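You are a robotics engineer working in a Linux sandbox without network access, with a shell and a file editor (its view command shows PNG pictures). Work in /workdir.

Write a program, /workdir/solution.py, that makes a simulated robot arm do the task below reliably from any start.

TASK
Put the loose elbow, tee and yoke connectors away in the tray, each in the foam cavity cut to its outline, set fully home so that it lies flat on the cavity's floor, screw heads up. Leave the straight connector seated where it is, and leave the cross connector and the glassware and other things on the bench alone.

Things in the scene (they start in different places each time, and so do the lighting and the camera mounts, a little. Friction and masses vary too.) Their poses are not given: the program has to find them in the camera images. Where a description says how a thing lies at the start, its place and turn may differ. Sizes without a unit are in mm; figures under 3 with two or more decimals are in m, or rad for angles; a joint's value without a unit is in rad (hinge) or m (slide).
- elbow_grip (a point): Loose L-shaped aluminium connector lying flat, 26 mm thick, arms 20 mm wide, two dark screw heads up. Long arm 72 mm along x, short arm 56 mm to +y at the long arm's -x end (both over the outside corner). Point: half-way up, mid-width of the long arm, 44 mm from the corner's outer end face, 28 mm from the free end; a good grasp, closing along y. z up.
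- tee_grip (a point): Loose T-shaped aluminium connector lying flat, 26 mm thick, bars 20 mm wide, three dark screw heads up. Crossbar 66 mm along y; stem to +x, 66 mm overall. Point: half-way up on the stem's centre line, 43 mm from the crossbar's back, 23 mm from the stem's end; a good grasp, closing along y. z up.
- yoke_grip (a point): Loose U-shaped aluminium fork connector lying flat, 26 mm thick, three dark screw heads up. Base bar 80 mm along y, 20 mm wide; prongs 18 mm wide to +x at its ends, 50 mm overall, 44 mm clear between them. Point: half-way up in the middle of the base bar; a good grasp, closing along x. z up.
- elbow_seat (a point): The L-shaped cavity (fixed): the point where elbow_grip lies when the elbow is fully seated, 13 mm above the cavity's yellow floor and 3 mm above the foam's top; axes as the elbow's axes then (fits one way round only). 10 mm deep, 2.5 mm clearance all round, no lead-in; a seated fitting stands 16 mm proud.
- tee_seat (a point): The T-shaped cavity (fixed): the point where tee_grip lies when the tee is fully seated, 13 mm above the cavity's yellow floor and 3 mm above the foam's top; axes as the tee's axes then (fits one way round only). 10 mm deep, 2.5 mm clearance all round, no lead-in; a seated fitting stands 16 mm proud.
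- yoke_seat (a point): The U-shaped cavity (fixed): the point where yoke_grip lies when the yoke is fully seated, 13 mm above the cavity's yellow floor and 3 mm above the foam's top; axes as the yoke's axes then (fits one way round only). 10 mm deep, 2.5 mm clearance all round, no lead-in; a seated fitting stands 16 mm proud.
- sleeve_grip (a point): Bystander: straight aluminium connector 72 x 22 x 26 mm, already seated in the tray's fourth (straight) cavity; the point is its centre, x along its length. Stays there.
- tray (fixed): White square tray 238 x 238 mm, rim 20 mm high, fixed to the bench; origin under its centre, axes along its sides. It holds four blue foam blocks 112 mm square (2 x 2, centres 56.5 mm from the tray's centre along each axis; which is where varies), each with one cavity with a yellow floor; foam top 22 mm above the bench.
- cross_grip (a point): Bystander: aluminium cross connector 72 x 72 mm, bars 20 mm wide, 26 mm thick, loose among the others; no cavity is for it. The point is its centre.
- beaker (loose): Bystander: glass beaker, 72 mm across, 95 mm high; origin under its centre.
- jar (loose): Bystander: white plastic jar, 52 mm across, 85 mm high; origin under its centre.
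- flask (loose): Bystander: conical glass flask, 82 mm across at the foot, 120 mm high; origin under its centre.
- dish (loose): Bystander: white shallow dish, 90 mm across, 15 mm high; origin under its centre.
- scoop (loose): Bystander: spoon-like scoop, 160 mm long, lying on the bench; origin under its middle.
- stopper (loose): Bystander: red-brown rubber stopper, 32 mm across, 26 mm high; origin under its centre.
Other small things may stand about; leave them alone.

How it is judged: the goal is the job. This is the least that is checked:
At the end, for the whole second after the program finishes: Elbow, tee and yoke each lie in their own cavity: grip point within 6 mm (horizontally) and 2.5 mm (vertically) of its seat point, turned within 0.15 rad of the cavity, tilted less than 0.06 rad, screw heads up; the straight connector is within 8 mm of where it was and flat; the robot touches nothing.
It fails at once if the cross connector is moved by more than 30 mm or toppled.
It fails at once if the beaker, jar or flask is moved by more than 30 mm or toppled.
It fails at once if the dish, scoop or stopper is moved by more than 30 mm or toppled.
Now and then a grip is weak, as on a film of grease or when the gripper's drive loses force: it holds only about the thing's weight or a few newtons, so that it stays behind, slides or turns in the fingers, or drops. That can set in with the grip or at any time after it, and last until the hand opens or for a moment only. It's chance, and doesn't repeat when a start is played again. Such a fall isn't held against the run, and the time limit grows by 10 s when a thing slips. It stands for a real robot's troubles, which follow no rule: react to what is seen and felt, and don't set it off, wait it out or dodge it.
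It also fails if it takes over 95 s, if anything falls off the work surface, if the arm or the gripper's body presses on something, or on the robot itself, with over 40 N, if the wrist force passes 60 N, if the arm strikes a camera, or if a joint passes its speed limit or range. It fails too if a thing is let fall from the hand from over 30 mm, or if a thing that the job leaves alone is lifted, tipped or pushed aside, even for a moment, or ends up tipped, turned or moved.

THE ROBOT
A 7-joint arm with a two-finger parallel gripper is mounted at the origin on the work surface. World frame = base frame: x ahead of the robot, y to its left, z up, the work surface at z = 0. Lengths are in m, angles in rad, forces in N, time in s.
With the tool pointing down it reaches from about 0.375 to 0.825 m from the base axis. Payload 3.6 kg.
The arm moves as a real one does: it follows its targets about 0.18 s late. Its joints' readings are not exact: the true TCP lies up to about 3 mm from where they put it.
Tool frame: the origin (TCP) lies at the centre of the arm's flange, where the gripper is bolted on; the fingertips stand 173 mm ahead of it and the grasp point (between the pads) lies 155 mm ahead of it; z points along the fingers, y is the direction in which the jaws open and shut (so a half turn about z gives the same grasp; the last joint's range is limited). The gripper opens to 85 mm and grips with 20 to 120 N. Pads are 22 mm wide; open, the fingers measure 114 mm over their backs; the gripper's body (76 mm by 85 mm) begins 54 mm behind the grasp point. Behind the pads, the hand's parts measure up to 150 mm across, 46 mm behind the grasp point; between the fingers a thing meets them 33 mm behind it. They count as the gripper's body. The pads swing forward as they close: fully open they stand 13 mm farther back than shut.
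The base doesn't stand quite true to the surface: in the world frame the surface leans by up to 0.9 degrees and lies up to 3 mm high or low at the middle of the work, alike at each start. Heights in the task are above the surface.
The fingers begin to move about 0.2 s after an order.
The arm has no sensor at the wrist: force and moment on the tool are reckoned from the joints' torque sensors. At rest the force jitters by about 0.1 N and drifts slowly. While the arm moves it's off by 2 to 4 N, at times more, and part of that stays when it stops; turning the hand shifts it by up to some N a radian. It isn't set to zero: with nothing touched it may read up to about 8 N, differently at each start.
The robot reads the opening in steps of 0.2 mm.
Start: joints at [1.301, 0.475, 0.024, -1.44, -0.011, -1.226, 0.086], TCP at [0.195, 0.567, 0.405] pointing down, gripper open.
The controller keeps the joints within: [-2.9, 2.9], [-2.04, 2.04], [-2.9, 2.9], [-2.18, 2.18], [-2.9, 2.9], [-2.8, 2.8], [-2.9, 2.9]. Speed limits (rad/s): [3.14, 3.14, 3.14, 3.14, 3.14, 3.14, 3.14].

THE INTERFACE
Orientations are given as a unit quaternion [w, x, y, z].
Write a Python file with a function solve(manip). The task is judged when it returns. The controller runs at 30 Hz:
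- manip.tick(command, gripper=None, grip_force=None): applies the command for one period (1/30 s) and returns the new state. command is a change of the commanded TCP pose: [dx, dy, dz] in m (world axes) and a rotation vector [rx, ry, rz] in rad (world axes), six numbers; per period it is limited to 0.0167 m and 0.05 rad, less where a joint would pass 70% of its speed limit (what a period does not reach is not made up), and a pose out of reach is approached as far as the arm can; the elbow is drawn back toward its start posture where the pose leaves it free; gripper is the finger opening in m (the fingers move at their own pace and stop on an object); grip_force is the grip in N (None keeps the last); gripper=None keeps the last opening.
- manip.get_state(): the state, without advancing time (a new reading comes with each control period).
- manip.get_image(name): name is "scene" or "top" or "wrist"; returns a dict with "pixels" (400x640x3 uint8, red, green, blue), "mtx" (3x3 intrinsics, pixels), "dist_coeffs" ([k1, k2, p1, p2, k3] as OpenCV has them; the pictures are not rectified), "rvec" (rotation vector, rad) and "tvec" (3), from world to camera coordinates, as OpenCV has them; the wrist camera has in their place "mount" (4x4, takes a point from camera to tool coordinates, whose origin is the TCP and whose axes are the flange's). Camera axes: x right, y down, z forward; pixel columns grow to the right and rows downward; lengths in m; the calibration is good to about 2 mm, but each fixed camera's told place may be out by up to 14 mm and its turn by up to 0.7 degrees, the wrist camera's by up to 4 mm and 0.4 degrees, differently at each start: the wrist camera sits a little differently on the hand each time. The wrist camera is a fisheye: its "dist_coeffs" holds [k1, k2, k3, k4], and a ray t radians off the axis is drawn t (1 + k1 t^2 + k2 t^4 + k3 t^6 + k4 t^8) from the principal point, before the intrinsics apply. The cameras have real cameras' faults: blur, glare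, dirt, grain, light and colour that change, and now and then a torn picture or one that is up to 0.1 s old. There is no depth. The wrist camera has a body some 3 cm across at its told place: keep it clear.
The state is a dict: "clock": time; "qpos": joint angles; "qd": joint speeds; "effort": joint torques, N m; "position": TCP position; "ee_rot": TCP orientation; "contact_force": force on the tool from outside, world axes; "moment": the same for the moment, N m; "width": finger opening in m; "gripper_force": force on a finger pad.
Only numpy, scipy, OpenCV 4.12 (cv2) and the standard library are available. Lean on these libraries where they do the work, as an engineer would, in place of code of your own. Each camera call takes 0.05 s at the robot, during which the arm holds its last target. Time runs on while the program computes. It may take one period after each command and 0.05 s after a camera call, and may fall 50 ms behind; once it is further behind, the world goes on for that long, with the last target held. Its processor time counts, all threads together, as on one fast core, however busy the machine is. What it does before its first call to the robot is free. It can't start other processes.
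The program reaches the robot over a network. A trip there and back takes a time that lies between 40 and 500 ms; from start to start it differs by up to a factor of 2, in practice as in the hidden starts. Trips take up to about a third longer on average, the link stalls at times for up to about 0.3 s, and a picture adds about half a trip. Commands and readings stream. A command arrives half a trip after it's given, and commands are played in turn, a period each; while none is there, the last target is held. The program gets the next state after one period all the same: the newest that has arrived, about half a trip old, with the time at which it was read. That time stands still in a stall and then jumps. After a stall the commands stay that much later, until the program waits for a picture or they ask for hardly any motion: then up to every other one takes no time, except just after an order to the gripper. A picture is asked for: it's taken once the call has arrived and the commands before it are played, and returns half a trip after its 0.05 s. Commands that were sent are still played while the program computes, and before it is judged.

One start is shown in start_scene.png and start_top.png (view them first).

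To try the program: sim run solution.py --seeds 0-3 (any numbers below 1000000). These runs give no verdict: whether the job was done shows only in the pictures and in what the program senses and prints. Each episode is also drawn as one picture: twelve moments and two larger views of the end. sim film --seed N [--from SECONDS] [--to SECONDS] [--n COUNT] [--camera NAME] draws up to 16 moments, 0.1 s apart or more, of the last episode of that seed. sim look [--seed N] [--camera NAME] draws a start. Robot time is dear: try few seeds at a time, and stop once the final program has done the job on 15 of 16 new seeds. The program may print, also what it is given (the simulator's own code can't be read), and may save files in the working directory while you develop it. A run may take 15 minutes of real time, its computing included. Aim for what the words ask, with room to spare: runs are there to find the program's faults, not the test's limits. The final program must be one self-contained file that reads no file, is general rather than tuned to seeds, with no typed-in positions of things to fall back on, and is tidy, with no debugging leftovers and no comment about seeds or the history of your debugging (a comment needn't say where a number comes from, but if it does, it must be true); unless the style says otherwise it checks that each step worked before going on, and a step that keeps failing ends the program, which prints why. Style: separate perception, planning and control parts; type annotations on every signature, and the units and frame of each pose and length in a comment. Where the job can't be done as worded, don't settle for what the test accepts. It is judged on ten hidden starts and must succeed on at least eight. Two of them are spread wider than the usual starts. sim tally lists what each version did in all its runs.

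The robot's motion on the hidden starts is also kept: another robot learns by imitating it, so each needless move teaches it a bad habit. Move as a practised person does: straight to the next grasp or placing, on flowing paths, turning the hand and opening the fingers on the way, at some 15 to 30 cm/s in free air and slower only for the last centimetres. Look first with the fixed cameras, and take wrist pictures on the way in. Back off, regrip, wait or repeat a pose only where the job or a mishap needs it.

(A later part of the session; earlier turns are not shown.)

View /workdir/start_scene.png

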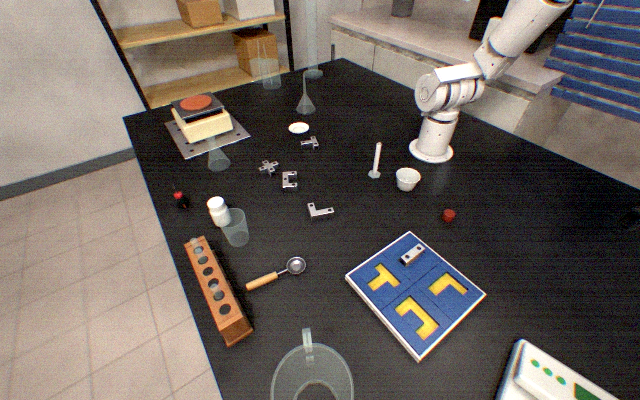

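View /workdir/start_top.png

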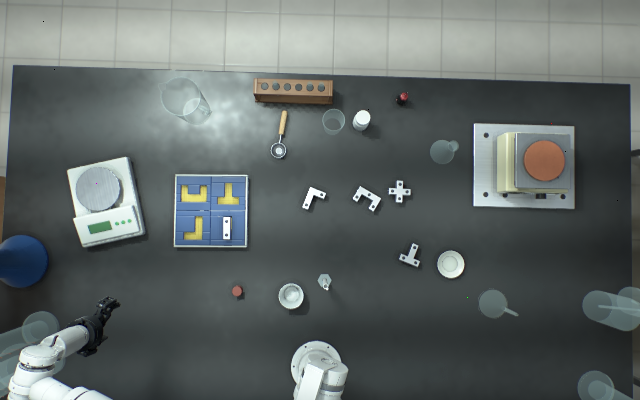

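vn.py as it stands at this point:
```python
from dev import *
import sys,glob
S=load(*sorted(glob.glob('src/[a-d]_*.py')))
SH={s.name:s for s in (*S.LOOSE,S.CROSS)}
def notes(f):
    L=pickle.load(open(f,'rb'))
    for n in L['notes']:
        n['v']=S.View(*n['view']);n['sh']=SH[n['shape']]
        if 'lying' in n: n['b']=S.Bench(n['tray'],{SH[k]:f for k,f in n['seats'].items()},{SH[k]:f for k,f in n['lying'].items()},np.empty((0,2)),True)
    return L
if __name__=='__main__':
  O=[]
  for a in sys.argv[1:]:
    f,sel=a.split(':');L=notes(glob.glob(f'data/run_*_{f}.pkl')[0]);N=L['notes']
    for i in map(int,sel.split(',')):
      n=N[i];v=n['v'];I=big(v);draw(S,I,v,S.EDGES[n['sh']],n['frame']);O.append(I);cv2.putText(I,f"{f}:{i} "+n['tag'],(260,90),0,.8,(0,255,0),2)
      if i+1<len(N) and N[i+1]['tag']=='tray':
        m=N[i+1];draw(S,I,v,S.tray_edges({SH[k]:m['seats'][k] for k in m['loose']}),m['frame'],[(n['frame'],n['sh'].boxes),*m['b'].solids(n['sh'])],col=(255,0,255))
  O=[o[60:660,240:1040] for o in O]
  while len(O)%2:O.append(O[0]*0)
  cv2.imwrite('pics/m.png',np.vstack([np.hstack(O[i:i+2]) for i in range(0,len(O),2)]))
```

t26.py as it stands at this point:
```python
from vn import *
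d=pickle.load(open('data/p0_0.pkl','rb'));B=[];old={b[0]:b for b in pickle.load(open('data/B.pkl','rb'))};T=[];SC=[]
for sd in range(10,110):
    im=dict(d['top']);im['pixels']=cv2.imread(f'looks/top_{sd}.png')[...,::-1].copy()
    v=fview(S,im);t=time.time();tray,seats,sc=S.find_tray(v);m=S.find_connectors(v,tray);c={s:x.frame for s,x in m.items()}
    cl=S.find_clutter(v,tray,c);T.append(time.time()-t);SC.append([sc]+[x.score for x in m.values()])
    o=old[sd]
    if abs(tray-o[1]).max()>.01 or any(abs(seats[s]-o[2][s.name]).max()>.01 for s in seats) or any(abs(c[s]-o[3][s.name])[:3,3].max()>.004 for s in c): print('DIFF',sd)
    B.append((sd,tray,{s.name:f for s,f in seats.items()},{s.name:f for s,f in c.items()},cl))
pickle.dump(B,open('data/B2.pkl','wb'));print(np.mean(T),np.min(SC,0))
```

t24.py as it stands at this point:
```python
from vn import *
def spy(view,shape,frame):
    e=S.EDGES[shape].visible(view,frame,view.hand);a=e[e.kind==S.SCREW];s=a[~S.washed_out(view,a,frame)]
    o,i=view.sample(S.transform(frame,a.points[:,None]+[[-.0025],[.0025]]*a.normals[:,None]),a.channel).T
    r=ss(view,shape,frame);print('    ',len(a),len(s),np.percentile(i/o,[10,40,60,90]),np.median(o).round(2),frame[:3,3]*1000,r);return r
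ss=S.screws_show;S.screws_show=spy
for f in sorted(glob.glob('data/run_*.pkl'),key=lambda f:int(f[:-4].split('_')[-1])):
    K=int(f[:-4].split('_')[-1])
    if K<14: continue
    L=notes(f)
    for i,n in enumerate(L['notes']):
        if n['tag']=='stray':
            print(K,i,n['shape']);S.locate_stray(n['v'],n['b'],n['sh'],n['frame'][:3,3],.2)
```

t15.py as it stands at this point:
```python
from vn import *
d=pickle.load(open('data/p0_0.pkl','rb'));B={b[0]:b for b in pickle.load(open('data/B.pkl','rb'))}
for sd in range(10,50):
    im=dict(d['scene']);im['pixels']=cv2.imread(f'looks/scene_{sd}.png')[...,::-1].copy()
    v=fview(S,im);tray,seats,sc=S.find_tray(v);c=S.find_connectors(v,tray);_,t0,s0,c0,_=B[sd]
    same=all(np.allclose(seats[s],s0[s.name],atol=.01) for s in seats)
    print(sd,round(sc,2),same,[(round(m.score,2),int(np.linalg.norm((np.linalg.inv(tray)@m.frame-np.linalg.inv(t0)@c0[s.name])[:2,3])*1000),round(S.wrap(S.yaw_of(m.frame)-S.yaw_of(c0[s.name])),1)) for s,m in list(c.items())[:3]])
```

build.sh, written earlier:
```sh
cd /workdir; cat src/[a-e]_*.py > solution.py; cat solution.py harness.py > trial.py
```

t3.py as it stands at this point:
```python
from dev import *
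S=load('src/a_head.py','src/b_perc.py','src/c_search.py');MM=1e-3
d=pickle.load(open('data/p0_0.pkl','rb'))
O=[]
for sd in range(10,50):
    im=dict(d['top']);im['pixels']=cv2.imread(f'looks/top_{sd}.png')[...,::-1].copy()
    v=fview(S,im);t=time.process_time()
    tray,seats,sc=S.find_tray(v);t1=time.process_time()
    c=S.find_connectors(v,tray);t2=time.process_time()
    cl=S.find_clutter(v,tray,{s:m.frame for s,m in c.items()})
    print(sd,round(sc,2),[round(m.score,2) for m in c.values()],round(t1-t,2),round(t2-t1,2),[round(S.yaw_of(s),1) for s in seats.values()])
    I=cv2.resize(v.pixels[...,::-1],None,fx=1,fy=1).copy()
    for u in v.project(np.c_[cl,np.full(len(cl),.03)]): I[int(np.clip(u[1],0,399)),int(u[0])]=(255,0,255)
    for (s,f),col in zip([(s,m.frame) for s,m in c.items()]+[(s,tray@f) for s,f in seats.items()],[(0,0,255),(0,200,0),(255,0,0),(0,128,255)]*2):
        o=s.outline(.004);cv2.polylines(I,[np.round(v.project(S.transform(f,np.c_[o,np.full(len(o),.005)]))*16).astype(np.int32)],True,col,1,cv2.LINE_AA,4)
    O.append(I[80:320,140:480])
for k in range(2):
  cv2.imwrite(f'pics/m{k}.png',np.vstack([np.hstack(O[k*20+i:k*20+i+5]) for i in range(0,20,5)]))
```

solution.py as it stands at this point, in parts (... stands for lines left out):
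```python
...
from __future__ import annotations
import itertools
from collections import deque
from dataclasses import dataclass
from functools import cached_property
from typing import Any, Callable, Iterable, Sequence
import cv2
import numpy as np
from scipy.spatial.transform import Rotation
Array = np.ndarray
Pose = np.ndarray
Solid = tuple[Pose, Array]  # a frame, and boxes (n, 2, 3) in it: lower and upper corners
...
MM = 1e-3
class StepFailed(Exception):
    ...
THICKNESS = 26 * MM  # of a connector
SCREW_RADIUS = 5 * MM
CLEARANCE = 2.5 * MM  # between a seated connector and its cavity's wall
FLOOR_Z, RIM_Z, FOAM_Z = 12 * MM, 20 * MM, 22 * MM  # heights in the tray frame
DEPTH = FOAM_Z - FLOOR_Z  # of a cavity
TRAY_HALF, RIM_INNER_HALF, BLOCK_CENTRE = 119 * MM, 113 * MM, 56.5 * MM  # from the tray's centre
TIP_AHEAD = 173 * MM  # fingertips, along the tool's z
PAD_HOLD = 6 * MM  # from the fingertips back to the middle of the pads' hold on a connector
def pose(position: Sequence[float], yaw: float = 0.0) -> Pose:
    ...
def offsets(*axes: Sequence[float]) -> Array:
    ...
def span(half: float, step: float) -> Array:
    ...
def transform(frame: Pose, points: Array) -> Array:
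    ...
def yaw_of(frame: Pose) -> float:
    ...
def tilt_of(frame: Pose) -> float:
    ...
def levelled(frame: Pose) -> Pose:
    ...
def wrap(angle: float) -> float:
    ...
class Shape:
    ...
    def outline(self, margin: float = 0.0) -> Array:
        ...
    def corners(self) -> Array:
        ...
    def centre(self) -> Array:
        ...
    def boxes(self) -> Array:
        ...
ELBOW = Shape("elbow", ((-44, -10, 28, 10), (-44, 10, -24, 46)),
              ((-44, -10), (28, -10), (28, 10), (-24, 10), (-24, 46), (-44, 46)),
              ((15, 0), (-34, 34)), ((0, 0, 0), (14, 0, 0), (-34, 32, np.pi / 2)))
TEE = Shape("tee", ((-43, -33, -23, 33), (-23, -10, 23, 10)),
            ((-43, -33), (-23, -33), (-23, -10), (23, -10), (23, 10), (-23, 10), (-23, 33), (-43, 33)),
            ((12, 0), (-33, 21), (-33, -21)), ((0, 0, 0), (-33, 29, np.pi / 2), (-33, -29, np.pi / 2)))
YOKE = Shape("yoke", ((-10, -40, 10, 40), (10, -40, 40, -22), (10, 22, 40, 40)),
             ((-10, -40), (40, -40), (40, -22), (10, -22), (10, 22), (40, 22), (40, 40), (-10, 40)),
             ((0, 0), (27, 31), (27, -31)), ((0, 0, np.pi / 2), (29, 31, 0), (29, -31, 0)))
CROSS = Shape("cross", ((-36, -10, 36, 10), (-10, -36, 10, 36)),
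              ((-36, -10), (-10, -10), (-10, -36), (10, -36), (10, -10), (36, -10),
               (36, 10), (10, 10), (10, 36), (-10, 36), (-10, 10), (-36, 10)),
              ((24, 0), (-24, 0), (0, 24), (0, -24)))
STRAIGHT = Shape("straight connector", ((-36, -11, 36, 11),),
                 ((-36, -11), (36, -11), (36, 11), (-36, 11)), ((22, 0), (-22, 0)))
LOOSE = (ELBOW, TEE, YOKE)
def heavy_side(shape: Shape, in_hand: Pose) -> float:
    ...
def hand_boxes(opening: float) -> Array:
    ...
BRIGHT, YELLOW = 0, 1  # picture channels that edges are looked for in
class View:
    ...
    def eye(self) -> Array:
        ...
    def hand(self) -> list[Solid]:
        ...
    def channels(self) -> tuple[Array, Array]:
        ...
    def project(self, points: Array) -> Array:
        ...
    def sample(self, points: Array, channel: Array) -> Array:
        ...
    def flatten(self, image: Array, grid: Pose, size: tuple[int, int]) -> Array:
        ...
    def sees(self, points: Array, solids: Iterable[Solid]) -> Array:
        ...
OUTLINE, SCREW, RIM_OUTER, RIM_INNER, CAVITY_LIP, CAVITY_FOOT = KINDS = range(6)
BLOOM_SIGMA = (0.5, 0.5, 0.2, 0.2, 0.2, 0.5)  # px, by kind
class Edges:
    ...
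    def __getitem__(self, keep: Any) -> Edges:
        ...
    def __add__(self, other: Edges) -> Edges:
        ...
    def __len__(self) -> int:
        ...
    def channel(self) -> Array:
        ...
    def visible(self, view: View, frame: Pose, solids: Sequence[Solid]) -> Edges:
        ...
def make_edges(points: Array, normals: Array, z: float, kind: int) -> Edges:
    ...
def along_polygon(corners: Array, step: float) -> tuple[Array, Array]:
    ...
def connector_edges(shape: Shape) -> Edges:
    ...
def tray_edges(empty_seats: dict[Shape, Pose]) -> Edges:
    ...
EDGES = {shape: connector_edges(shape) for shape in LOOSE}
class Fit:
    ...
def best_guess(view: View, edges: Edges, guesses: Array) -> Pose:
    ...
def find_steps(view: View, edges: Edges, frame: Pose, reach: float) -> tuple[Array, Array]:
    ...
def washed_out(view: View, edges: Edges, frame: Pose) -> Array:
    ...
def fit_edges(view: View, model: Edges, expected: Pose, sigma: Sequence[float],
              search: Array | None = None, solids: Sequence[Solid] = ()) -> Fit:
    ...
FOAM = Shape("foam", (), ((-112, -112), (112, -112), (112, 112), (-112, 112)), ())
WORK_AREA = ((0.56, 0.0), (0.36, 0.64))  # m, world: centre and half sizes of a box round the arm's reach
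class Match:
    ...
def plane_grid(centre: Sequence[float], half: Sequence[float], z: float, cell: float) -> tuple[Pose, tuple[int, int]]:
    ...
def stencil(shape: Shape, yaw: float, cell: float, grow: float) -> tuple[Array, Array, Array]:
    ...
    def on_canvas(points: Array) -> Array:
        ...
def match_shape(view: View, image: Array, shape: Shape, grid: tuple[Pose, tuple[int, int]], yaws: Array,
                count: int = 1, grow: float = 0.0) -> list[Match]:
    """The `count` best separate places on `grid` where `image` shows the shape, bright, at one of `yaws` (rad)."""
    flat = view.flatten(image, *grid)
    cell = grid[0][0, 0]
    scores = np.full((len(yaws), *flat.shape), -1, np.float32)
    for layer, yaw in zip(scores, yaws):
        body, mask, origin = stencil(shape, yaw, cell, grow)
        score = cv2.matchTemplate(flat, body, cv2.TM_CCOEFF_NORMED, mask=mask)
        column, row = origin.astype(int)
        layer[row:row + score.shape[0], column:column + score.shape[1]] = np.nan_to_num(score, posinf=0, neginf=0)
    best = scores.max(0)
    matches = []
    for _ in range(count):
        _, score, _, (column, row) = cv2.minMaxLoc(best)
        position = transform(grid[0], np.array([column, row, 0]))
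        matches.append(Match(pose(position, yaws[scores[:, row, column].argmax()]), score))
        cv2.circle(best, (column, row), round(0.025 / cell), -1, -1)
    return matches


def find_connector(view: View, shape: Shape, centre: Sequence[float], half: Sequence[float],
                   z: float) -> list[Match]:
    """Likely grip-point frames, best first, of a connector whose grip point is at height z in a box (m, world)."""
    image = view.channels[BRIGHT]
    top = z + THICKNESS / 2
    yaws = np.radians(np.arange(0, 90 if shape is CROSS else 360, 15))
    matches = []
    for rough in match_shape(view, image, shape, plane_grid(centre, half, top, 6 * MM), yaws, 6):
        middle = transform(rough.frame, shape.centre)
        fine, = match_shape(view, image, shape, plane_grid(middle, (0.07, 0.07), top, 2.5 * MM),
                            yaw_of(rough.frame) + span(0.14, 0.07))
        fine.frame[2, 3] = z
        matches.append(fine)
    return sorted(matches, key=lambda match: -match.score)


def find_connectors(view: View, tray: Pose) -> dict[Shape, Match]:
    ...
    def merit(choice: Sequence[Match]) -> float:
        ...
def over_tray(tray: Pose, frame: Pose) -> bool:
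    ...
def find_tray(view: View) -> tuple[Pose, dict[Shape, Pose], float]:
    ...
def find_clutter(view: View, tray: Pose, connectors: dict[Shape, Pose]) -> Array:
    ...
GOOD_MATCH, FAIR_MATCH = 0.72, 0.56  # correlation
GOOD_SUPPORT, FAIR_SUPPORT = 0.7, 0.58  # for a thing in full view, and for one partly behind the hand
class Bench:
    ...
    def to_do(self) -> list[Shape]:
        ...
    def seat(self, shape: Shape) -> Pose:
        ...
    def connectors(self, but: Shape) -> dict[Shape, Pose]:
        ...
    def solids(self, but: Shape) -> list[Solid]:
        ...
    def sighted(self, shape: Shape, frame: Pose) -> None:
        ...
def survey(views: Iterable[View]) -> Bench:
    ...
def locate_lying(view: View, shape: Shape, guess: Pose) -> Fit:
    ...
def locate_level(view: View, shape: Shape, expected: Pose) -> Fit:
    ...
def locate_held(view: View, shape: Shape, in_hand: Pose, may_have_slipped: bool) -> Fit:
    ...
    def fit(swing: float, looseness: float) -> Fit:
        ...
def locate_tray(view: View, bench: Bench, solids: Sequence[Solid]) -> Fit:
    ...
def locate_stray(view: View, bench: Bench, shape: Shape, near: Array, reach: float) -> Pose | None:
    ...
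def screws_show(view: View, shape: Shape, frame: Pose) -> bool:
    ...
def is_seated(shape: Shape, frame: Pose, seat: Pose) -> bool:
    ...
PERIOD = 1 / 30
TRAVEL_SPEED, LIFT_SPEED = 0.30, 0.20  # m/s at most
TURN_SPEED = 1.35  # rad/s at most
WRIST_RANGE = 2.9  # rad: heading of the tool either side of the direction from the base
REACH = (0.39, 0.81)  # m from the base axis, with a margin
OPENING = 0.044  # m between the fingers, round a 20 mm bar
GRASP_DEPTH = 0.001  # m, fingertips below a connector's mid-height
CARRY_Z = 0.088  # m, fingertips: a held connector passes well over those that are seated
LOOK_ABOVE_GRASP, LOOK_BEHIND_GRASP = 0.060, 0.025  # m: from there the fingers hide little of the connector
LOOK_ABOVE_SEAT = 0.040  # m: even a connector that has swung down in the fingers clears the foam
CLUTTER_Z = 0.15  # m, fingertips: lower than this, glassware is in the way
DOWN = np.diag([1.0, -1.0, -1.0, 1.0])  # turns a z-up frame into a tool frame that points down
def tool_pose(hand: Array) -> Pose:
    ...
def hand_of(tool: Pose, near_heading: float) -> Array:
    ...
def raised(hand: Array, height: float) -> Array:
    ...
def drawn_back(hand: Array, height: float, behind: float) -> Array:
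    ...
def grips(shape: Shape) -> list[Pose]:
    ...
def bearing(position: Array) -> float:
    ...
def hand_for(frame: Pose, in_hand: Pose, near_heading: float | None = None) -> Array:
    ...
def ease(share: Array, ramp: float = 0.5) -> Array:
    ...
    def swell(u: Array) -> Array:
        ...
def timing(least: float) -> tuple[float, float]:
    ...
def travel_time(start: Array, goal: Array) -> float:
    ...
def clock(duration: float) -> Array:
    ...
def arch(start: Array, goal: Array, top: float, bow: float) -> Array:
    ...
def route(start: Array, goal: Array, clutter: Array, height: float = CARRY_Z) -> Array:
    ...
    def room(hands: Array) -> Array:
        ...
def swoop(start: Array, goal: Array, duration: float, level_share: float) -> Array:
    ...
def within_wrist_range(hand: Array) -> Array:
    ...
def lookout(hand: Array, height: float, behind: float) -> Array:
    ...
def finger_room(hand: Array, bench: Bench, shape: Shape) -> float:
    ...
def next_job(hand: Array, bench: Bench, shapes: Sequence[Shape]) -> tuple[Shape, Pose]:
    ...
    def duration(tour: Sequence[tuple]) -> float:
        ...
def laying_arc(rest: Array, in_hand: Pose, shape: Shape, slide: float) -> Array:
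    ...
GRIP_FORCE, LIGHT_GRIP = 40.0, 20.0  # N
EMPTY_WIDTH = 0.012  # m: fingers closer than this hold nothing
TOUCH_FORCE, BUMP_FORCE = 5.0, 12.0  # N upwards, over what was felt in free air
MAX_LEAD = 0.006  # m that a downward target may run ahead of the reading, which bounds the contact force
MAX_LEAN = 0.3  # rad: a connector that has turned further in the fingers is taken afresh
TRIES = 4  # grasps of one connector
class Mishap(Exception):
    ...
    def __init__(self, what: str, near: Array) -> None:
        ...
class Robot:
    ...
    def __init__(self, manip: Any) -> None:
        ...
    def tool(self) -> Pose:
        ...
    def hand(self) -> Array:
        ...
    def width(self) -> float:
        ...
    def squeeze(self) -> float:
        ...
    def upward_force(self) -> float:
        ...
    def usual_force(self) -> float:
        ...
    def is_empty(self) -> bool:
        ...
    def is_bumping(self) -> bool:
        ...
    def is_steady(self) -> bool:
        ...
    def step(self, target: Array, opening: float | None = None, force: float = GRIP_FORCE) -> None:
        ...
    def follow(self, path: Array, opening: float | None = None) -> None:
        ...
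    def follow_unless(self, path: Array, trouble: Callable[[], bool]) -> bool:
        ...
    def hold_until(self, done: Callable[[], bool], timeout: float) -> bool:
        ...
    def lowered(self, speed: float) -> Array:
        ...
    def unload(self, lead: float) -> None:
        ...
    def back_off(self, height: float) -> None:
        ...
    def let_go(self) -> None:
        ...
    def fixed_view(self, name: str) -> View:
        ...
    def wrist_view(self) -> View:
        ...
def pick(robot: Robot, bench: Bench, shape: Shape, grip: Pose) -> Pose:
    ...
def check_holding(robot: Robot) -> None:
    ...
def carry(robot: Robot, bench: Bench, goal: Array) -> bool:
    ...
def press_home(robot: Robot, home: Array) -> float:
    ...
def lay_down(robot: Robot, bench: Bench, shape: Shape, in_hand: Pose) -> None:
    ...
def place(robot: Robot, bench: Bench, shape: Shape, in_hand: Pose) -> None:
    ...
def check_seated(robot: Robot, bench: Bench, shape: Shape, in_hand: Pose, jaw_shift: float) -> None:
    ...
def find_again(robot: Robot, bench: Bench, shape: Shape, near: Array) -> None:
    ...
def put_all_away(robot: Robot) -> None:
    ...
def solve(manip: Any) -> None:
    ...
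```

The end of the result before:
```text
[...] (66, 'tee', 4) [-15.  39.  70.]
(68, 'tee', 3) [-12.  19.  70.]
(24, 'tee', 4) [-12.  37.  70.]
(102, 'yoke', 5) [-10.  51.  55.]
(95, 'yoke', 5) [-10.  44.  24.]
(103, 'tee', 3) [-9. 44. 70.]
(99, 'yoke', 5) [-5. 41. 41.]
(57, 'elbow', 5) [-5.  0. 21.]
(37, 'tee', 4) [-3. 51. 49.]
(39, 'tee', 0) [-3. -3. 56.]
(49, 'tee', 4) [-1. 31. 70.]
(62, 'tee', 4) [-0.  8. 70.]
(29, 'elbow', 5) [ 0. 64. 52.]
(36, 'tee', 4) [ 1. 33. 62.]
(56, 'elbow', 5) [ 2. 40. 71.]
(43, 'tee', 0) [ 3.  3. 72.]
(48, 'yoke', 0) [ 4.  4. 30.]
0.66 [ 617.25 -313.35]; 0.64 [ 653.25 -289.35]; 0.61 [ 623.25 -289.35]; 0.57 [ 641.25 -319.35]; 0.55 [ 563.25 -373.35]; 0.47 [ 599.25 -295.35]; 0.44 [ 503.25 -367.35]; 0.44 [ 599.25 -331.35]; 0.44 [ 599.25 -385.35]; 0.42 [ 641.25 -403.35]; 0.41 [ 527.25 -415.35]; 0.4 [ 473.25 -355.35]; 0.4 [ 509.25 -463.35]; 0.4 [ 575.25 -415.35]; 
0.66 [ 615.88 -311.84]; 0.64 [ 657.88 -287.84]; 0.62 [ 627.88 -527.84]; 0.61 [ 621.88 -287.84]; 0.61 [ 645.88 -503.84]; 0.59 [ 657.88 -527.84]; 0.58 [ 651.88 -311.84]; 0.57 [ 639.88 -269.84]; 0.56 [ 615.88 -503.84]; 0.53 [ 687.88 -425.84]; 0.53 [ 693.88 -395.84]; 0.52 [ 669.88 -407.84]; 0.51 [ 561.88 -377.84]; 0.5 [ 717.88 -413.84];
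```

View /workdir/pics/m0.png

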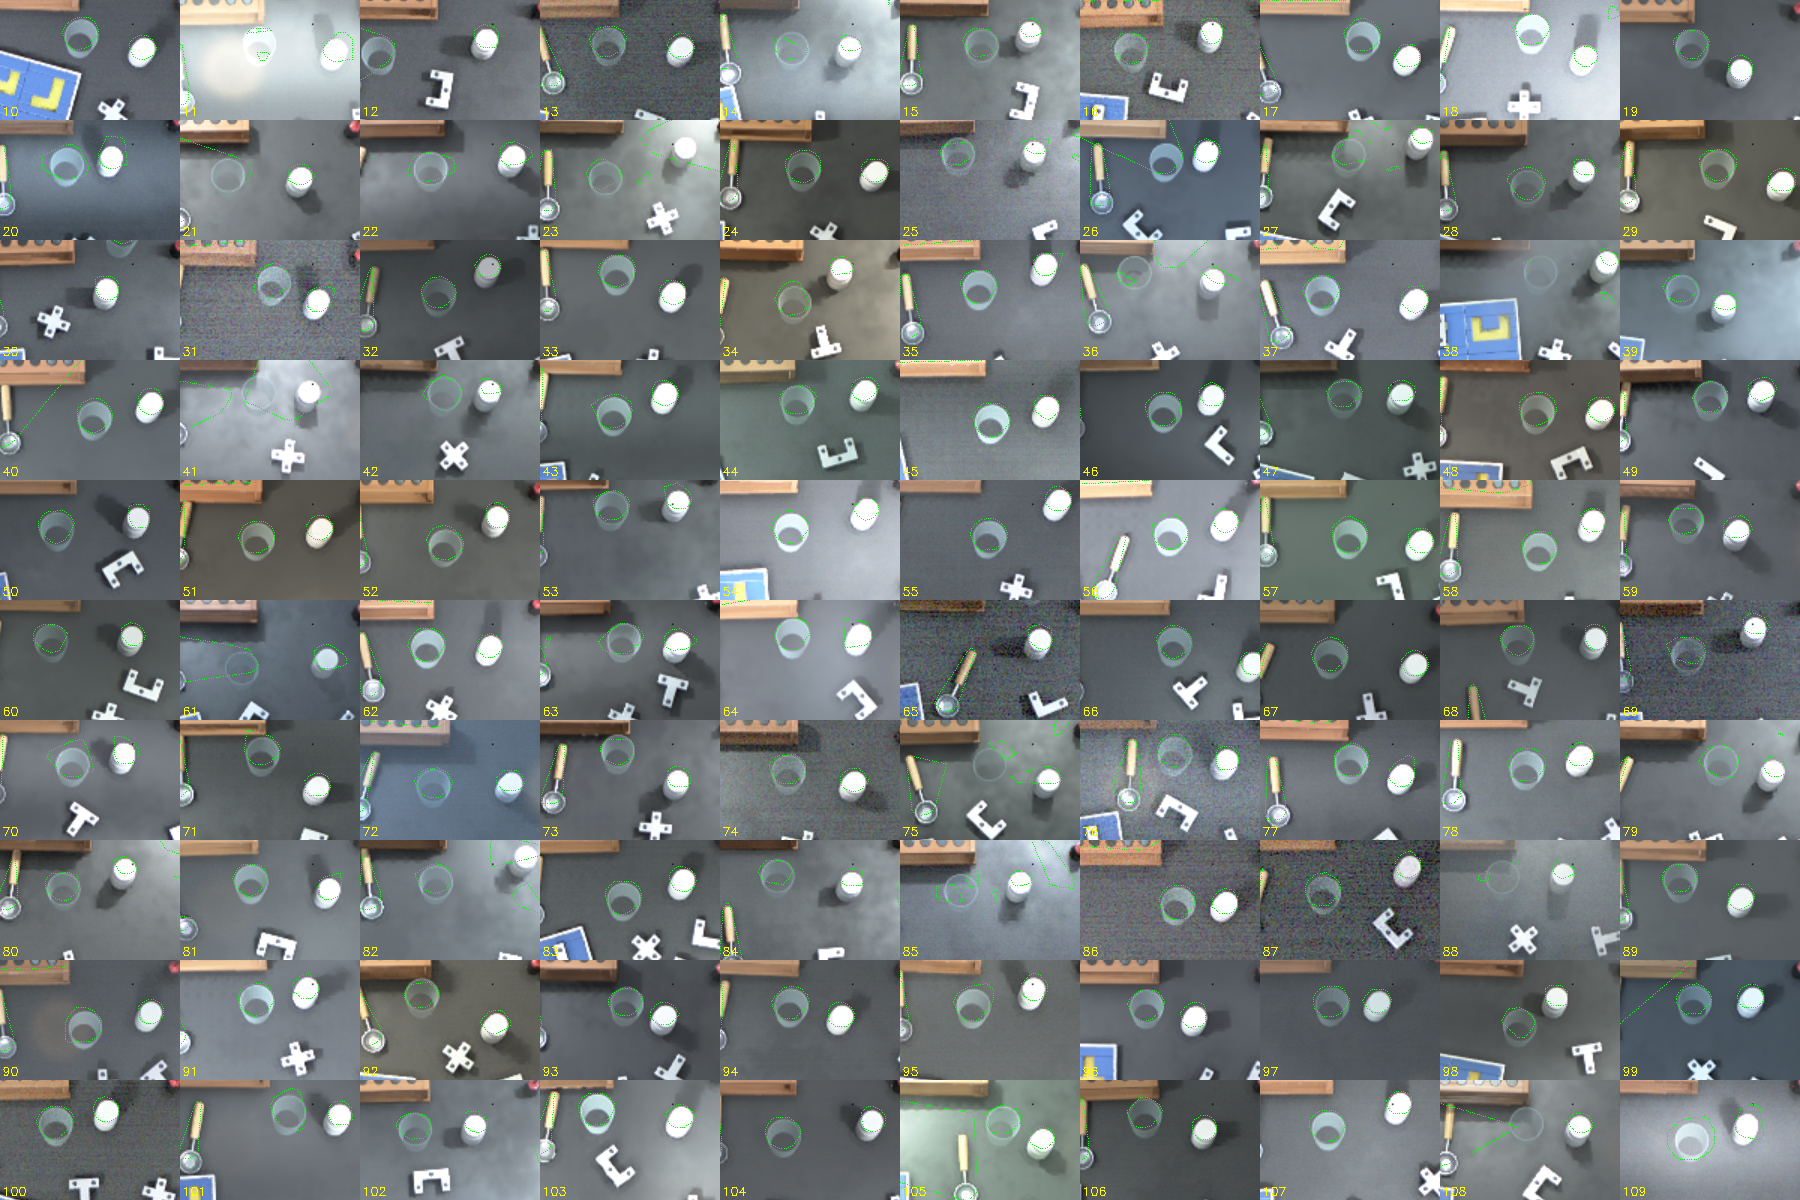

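```bash
cd /workdir && cat > t30.py <<'E'
from vn import *
import collections
fl=S.View.flatten;MODE=[0]
def flat(self,image,grid,size):
    f=fl(self,image,grid,size)
    if MODE[0] and grid[0,0]>.005: f=cv2.morphologyEx(f,cv2.MORPH_TOPHAT,cv2.getStructuringElement(cv2.MORPH_ELLIPSE,(MODE[0],)*2))
    return f
S.View.flatten=flat
C=[]
for f in glob.glob('data/run_*.pkl'):
    if int(f[:-4].split('_')[-1])<8: continue
    for n in notes(f)['notes']:
        if n['tag']=='lying' or n['tag']=='stray' and not np.allclose(n['frame'],n['ref']): C.append(('w',n['v'],n['sh'],n['frame'],(n['frame'][:2,3],(.22,.22))))
d=pickle.load(open('data/p0_0.pkl','rb'))
for sd,tray,seats,c,_ in pickle.load(open('data/B2.pkl','rb'))[:60]:
    im=dict(d['top']);im['pixels']=cv2.imread(f'looks/top_{sd}.png')[...,::-1].copy();v=fview(S,im)
    for s in S.LOOSE: C.append(('t',v,s,c[s.name],S.WORK_AREA))
for MODE[0] in (0,7,9,13):
    R=collections.defaultdict(list)
    for k,v,s,fr,area in C:
        M=S.match_shape(v,v.channels[0],s,S.plane_grid(*area,fr[2,3]+.013,.006),np.radians(np.arange(0,360,15)),15)
        ok=[i for i,m in enumerate(M) if np.linalg.norm((m.frame-fr)[:2,3])<.012 and abs(S.wrap(S.yaw_of(m.frame)-S.yaw_of(fr)))<.25]
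        R[k].append(ok[0] if ok else 15)
    print(MODE,{k:np.bincount(r).tolist() for k,r in R.items()})
E
OMP_NUM_THREADS=1 python3 t30.py
```

```text
[0] {'w': [63, 5, 5, 0, 1, 1, 2, 0, 0, 0, 0, 1, 0, 0, 1, 1], 't': [180]}
[7] {'w': [77, 0, 0, 0, 0, 0, 0, 0, 0, 0, 0, 0, 0, 0, 0, 3], 't': [180]}
[9] {'w': [77, 0, 0, 0, 0, 0, 0, 0, 0, 0, 0, 0, 0, 0, 0, 3], 't': [180]}
[13] {'w': [75, 2, 0, 0, 0, 0, 0, 0, 0, 0, 0, 1, 0, 0, 0, 2], 't': [180]}
```

```bash
cd /workdir && python3 - <<'E'
s=open('t30.py').read()
s=s[:s.index("d=pickle.load")]+'''
O=[]
for k,v,s,fr,area in C:
    r=[]
    for MODE[0] in (0,9):
        g=S.plane_grid(*area,fr[2,3]+.013,.006);M=S.match_shape(v,v.channels[0],s,g,np.radians(np.arange(0,360,15)),15)
        ok=[i for i,m in enumerate(M) if np.linalg.norm((m.frame-fr)[:2,3])<.012 and abs(S.wrap(S.yaw_of(m.frame)-S.yaw_of(fr)))<.25];r.append(ok[0] if ok else 15)
    if r[1]>0: print(r,s.name,fr[:3,3],M[0].frame[:3,3],S.wrap(S.yaw_of(M[0].frame)-S.yaw_of(fr)));I=big(v,1);draw(S,I,v,S.EDGES[s],fr,k=1);O.append(I)
cv2.imwrite('pics/m.png',np.hstack(O))
'''
open('t31.py','w').write(s)
E
OMP_NUM_THREADS=1 python3 t31.py
```

View /workdir/pics/m.png

```text
[15, 15] elbow [ 0.56 -0.14  0.02] [ 0.47 -0.15  0.03] 2.726235621604446
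[14, 15] tee [0.51 0.2  0.02] [0.66 0.3  0.03] -2.978971516782744
[11, 15] tee [ 0.57 -0.33  0.01] [ 0.63 -0.44  0.02] 3.102800102938022
```

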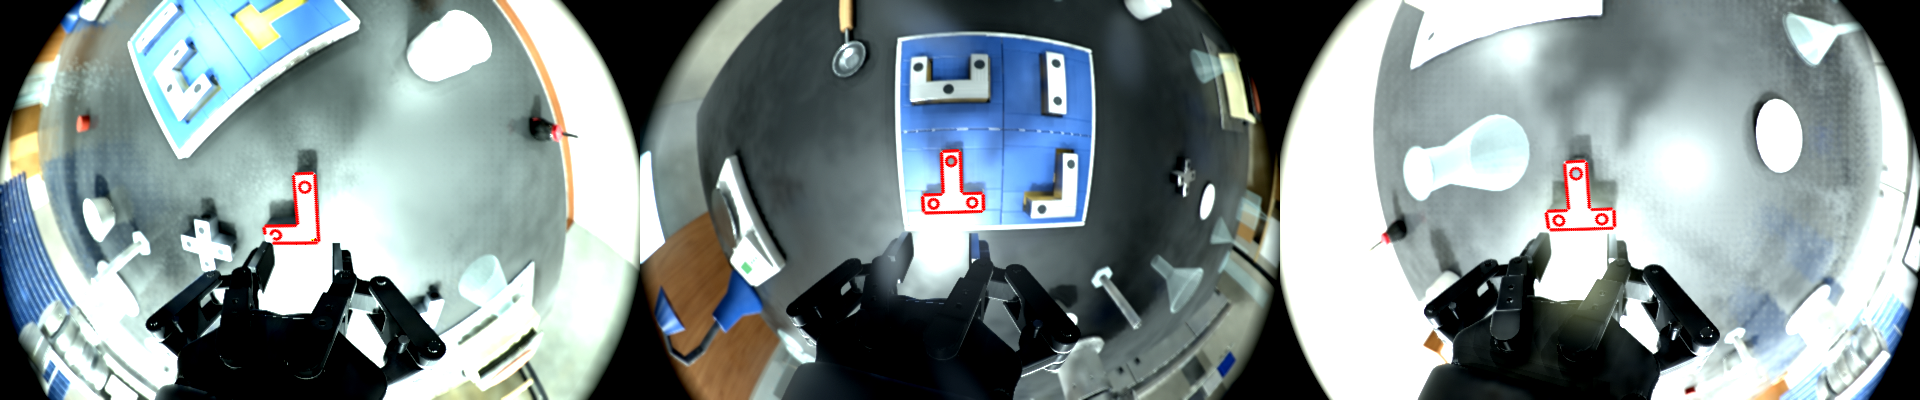

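```bash
cd /workdir && python3 - <<'E'
def sub(f,a,b):
    s=open(f).read();assert s.count(a)==1,(f,a);open(f,'w').write(s.replace(a,b))
c='src/c_search.py'
sub(c,'''                count: int = 1, grow: float = 0.0) -> list[Match]:
    """The `count` best separate places on `grid` where `image` shows the shape, bright, at one of `yaws` (rad)."""
    flat = view.flatten(image, *grid)
    flat[::2, ::2] += 0.02  # a faint pattern, so that blank patches such as glare correlate with nothing
    cell = grid[0][0, 0]
''','''                count: int = 1, grow: float = 0.0, widest: float | None = None) -> list[Match]:
    """The `count` best separate places on `grid` where `image` shows the shape, bright, at one of `yaws` (rad).

    The shape is grown by `grow` (m). Bright patches wider than `widest` (m), such as glare, are ignored.
    """
    flat = view.flatten(image, *grid)
    cell = grid[0][0, 0]
    if widest is not None:
        disc = cv2.getStructuringElement(cv2.MORPH_ELLIPSE, (round(widest / cell),) * 2)
        flat = cv2.morphologyEx(flat, cv2.MORPH_TOPHAT, disc)
    flat[::2, ::2] += 0.02  # a faint pattern, so that blank patches correlate with nothing
''')
sub(c,"plane_grid(centre, half, top, 6 * MM), yaws, 6):","plane_grid(centre, half, top, 6 * MM), yaws, 6, widest=0.054):")
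E
export OMP_NUM_THREADS=1; python3 t26.py; python3 t24.py | tail -8; python3 t15.py | awk '{print}' | head -40 | cut -c1-120; sh build.sh; awk 'length>120' solution.py; sim run trial.py --seeds 68,95,12
```

```text
0.7292222452163696 [0.78 0.87 0.9  0.85 0.85]
     42 0 [0.89 0.98 0.99 1.  ] 1.0 [ 453.4  -205.4    14.18] True
     42 0 [0.89 0.98 0.99 1.  ] 1.0 [ 453.41 -205.39   14.2 ] True
25 7 yoke
     42 5 [0.85 0.88 0.89 0.92] 1.0 [ 452.72 -205.71   16.71] True
     42 5 [0.85 0.88 0.89 0.92] 1.0 [ 452.71 -205.72   16.77] True
25 17 tee
     42 14 [0.8  0.97 0.98 1.  ] 1.0 [ 563.89 -375.84   13.08] True
     42 14 [0.8  0.97 0.98 1.  ] 1.0 [ 563.88 -375.82   13.1 ] True
10 0.91 True [(0.88, 18, 0.0), (0.8, 22, 0.0), (0.83, 13, 0.0)]
11 0.85 True [(0.88, 49, -0.1), (0.86, 40, 0.0), (0.84, 28, -0.1)]
12 0.84 True [(0.81, 64, -0.1), (0.86, 41, 0.0), (0.61, 591, 1.0)]
13 0.84 True [(0.86, 55, 0.1), (0.88, 40, 0.1), (0.82, 42, 0.1)]
14 0.89 True [(0.85, 31, 0.1), (0.89, 13, -0.1), (0.83, 21, -0.1)]
15 0.91 True [(0.89, 12, 0.1), (0.85, 18, 0.0), (0.93, 10, 0.0)]
16 0.84 True [(0.84, 28, -0.1), (0.87, 46, 0.0), (0.63, 384, -1.4)]
17 0.91 True [(0.93, 25, 0.1), (0.89, 34, 0.1), (0.88, 39, 0.1)]
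18 0.87 True [(0.84, 54, 0.1), (0.79, 42, 0.0), (0.8, 27, 0.1)]
19 0.87 True [(0.86, 37, -0.1), (0.86, 14, 0.1), (0.83, 23, 0.0)]
20 0.86 True [(0.85, 18, 0.0), (0.87, 36, 0.0), (0.85, 31, 0.1)]
21 0.91 True [(0.91, 21, 0.0), (0.92, 17, 0.1), (0.81, 31, 0.1)]
22 0.81 True [(0.83, 35, 0.0), (0.81, 20, 0.0), (0.7, 60, -0.1)]
23 0.82 True [(0.84, 63, 0.0), (0.87, 8, 0.0), (0.7, 53, -0.1)]
24 0.91 True [(0.83, 42, 0.0), (0.83, 42, 0.0), (0.82, 27, 0.0)]
25 0.83 True [(0.85, 34, -0.1), (0.87, 10, -0.1), (0.71, 59, -0.1)]
26 0.9 True [(0.88, 37, 0.1), (0.87, 25, 0.1), (0.87, 18, 0.0)]
27 0.82 True [(0.85, 28, 0.0), (0.84, 47, 0.0), (0.83, 33, 0.0)]
28 0.87 True [(0.84, 37, 0.1), (0.91, 15, 0.0), (0.82, 30, -0.1)]
29 0.8 True [(0.84, 46, 0.0), (0.82, 83, -0.1), (0.68, 77, 0.0)]
30 0.88 True [(0.88, 28, 0.0), (0.87, 30, -0.1), (0.86, 20, 0.0)]
31 0.6 True [(0.89, 9, 0.1), (0.85, 14, 0.1), (0.82, 19, 0.1)]
32 0.86 True [(0.85, 37, 0.0), (0.93, 22, 0.0), (0.76, 48, 0.1)]
33 0.83 True [(0.83, 37, 0.1), (0.82, 77, 0.1), (0.72, 51, 0.1)]
34 0.89 True [(0.88, 18, -0.1), (0.9, 16, -0.1), (0.89, 6, 0.0)]
35 0.55 True [(0.9, 40, 0.1), (0.89, 40, 0.0), (0.82, 56, 0.0)]
36 0.85 True [(0.85, 57, 0.0), (0.84, 66, 0.0), (0.8, 31, 0.0)]
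37 0.9 True [(0.84, 61, 0.1), (0.88, 38, 0.1), (0.73, 71, 0.0)]
38 0.88 True [(0.9, 15, 0.0), (0.81, 40, 0.1), (0.86, 23, 0.1)]
39 0.87 True [(0.9, 8, 0.1), (0.82, 43, 0.1), (0.81, 20, 0.0)]
40 0.91 True [(0.84, 64, 0.0), (0.87, 41, -0.1), (0.79, 39, -0.1)]
41 0.9 True [(0.91, 20, -0.1), (0.9, 23, 0.0), (0.81, 35, -0.0)]
42 0.89 True [(0.92, 9, -0.1), (0.88, 16, -0.1), (0.87, 14, 0.0)]
43 0.88 True [(0.87, 36, 0.0), (0.75, 62, 0.1), (0.84, 15, 0.0)]
44 0.86 True [(0.86, 37, 0.0), (0.77, 72, -0.1), (0.73, 41, 0.0)]
45 0.87 True [(0.84, 47, -0.1), (0.85, 61, 0.0), (0.84, 16, -0.1)]
46 0.88 True [(0.9, 26, -0.1), (0.84, 51, -0.1), (0.81, 28, -0.1)]
47 0.83 True [(0.89, 27, 0.0), (0.83, 54, -0.1), (0.82, 29, -0.1)]
48 0.8 True [(0.83, 28, 0.1), (0.82, 42, 0.0), (0.78, 30, -0.0)]
49 0.85 True [(0.85, 37, -0.1), (0.83, 67, 0.0), (0.8, 31, -0.1)]
seed 68: ran (69.23 s, 1.37 s of it while the program computed)
  peaks (forces smoothed over 0.04 s; joint_speed as a share of its limit): {'wrist_N': 27.06, 'joint_speed': 0.56}
  printed:
      job elbow [0]
         5.3 lying elbow  d [-21.7  14.   -0.9] r [-6.  8. 15.] sup 0.95
         7.1 GRIP DIP
        10.6 held  elbow  d [0.9 0.7 0.2] r [ -0. -72.   8.] sup 0.97
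        10.6 tray  elbow  d [ 0.7 -1.4  7.5] r [ 7. -9.  2.] sup 0.94
             touch 9.2 mouth err [0.1 0. ] end [0.3 0. ] q7 0.40
    The elbow caught 9 mm above its seat; lining it up again.
        13.6 held  elbow  d [-0.1 -0.  -0. ] r [-1.  9.  3.] sup 0.95
        13.6 tray  elbow  d [ 0.2  0.1 -0.1] r [-1. -2.  0.] sup 0.94
             touch 8.9 mouth err [-0.1 -0.2] end [-0.  -0.2] q7 0.42
    The elbow caught 9 mm above its seat; lining it up again.
    The elbow moved in the fingers or would not go in, and was laid down; looking for it.
        27.9 stray elbow  d [ 0.4  3.8 -1.9] r [-106.  139.  829.] sup 1.00
      job elbow [0]
        29.5 lying elbow  d [-1.1 -0.8  1.2] r [ 24. -65. -12.] sup 0.88
        31.3 GRIP DIP
    The elbow slipped out of the fingers; looking for it.
        33.4 stray elbow  d [  -8.3  -13.1 -184.6] r [-12.   6. 831.] sup 1.00
      job elbow [0]
        34.9 lying elbow  d [-0.1 -0.3 -0.1] r [-4.  4. -6.] sup 0.90
        40.3 held  elbow  d [-0.  -0.2 -0.4] r [-1. -9. -5.] sup 0.86
        40.3 tray  elbow  d [-0.1 -0.3  0.1] r [ 3. -0. -1.] sup 0.95
             touch 1.5 mouth err [0.1 0. ] end [ 0.3 -0.1] q7 0.41
        43.7 seatedelbow  d [-1.4 -0.  -0.4] r [-2. -0.  9.] sup 0.95
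    The elbow is seated.
      job tee [3]
        47.0 lying tee    d [-0.9 -1.   5.5] r [-16. -10.  16.] sup 1.00
        52.0 held  tee    d [0.7 0.4 0.1] r [ 2. -3. 15.] sup 0.99
        52.0 tray  tee    d [-0.4 -0.1  1.6] r [ 1. 20. -2.] sup 0.98
             touch -3.3 mouth err [-0.6  0.2] end [-0.2 -0.1] q7 1.89
        55.7 seatedtee    d [-0.4 -0.3 -2.8] r [ 0. -0.  1.] sup 0.99
    The tee is seated.
      job yoke [1]
        58.5 lying yoke   d [-0.4 -1.2  4.2] r [-18.  -3.  -3.] sup 1.00
        63.0 held  yoke   d [ 0.1  0.4 -0.4] r [ 6.  4. 10.] sup 0.97
        63.0 tray  yoke   d [ 0.3  0.9 -1.4] r [ 3. -8. -0.] sup 0.99
             touch -0.9 mouth err [-0.6  0.2] end [ 0.  -0.2] q7 2.02
        66.5 seatedyoke   d [ 0.5  0.1 -2.2] r [-4. -0.  3.] sup 0.91
    The yoke is seated.
    data/run_60490_29.pkl
seed 95: ran (49.81 s, 1.13 s of it while the program computed)
  peaks (forces smoothed over 0.04 s; joint_speed as a share of its limit): {'wrist_N': 33.08, 'joint_speed': 0.53}
  printed:
      job tee [0]
         4.6 lying tee    d [ 9.  19.3 -0.5] r [  5.  12. -25.] sup 0.98
         9.1 held  tee    d [-0.9  3.  -0. ] r [-1.  8. 30.] sup 0.93
         9.1 tray  tee    d [-1.2  2.7  3.7] r [15. -4.  8.] sup 0.97
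             touch -0.8 mouth err [-0.1 -0. ] end [ 0.1 -0.2] q7 0.54
        12.5 seatedtee    d [-0.1  0.5 -1.4] r [ 5.  4. 12.] sup 0.95
    The tee is seated.
      job elbow [0]
        15.5 lying elbow  d [-5.7  1.5 -3. ] r [ 4. 13. 10.] sup 0.88
        20.0 held  elbow  d [-0.5  3.8  0.6] r [ 0. 27. 35.] sup 0.81
        20.0 tray  elbow  d [-0.6 -1.   2.2] r [-1.  8.  7.] sup 0.96
             touch -3.7 mouth err [-0.1 -0.1] end [ 0.3 -0.2] q7 0.27
        23.7 seatedelbow  d [-0.4  6.5 -4.4] r [1. 3. 7.] sup 0.91
    The elbow may not be seated; looking for it.
        25.5 stray elbow  d [ 2.  -0.9  1.4] r [-17.  -6. -11.] sup 1.00
        25.5 tray  elbow  d [-0.   0.5 -0.9] r [-1. -8. -5.] sup 0.97
      job elbow [0]
        27.1 lying elbow  d [-0.4 -0.2 -0.6] r [ 4. -1. -3.] sup 0.96
        30.7 held  elbow  d [ 0.5  2.8 -0.3] r [ 0. -1.  7.] sup 0.97
        30.7 tray  elbow  d [-0.5 -0.6  0.4] r [0. 8. 4.] sup 0.95
             touch 0.8 mouth err [-0.1  0. ] end [-0.1  0. ] q7 0.31
        33.9 seatedelbow  d [-0.1  0.2 -0.4] r [-2. -5. 10.] sup 0.95
    The elbow is seated.
      job yoke [5]
        37.1 lying yoke   d [-4.5 -3.4 -4. ] r [ 2.  6. 17.] sup 0.97
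        43.2 held  yoke   d [-0.7 -3.1  0.8] r [ -9.  -5. -14.] sup 0.97
        43.2 tray  yoke   d [ 4.8 -7.8 -0.7] r [ 1. -7. -4.] sup 0.99
             touch -1.1 mouth err [-0.6  2.6] end [ 0.3 -0.7] q7 -2.59
        47.1 seatedyoke   d [-0.1 -0.7 -1.4] r [-6. -7. -6.] sup 1.00
    The yoke is seated.
    data/run_16702_28.pkl
seed 12: ran (44.53 s, 1.08 s of it while the program computed)
  peaks (forces smoothed over 0.04 s; joint_speed as a share of its limit): {'wrist_N': 22.6, 'joint_speed': 0.51}
  printed:
      job elbow [5]
         4.9 lying elbow  d [  0.6 -11.6   1.1] r [-4.  7. 14.] sup 0.99
        10.3 held  elbow  d [-0.1 -1.5 -1.3] r [18.  5. -0.] sup 0.97
        10.3 tray  elbow  d [-6.1  0.9  6. ] r [ 15. -10.   9.] sup 0.97
             touch 1.8 mouth err [-0.8  0.3] end [-0.4  0. ] q7 2.32
        13.3 seatedelbow  d [0.7 0.8 0. ] r [11.  9. -3.] sup 0.97
    The elbow is seated.
      job yoke [1]
        16.3 lying yoke   d [3.3 2.9 4.2] r [-12.  -6.  21.] sup 1.00
        21.0 held  yoke   d [ 0.4 -0.3 -0.6] r [11.  4. 14.] sup 0.98
        21.0 tray  yoke   d [-0.3 -0.1  1.6] r [-1.  2. -1.] sup 0.97
             touch -1.5 mouth err [-0.8  0.4] end [-0.3 -0.1] q7 2.41
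        24.1 seatedyoke   d [ 0.3 -0.1 -2.7] r [ 5. -1. -8.] sup 0.91
    The yoke is seated.
      job tee [1]
        27.4 lying tee    d [ 2.4 -3.1  0.9] r [-7.  4.  0.] sup 1.00
        29.1 GRIP DIP
    The tee slipped out of the fingers; looking for it.
        31.0 stray tee    d [  -0.4   -0.6 -186.4] r [  -6.    0. 2838.] sup 1.00
      job tee [1]
        32.4 lying tee    d [ 0.1  0.5 -0.2] r [-5.  1.  1.] sup 1.00
        38.4 held  tee    d [-1.  -0.1  0.8] r [-4.  3.  5.] sup 0.93
        38.4 tray  tee    d [-1.3 -2.  -1.2] r [-3.  3.  1.] sup 0.97
             touch 0.5 mouth err [ 0.3 -0. ] end [ 0.3 -0.1] q7 -2.34
        42.0 seatedtee    d [ 0.  -0.4  0.4] r [ -4.   2. -13.] sup 0.96
    The tee is seated.
    data/run_22164_27.pkl
seed 12 drawn, picture: /workdir/pics/film_36_12.png
seed 68 drawn, picture: /workdir/pics/film_36_68.png
seed 95 drawn, picture: /workdir/pics/film_36_95.png
3 run
```

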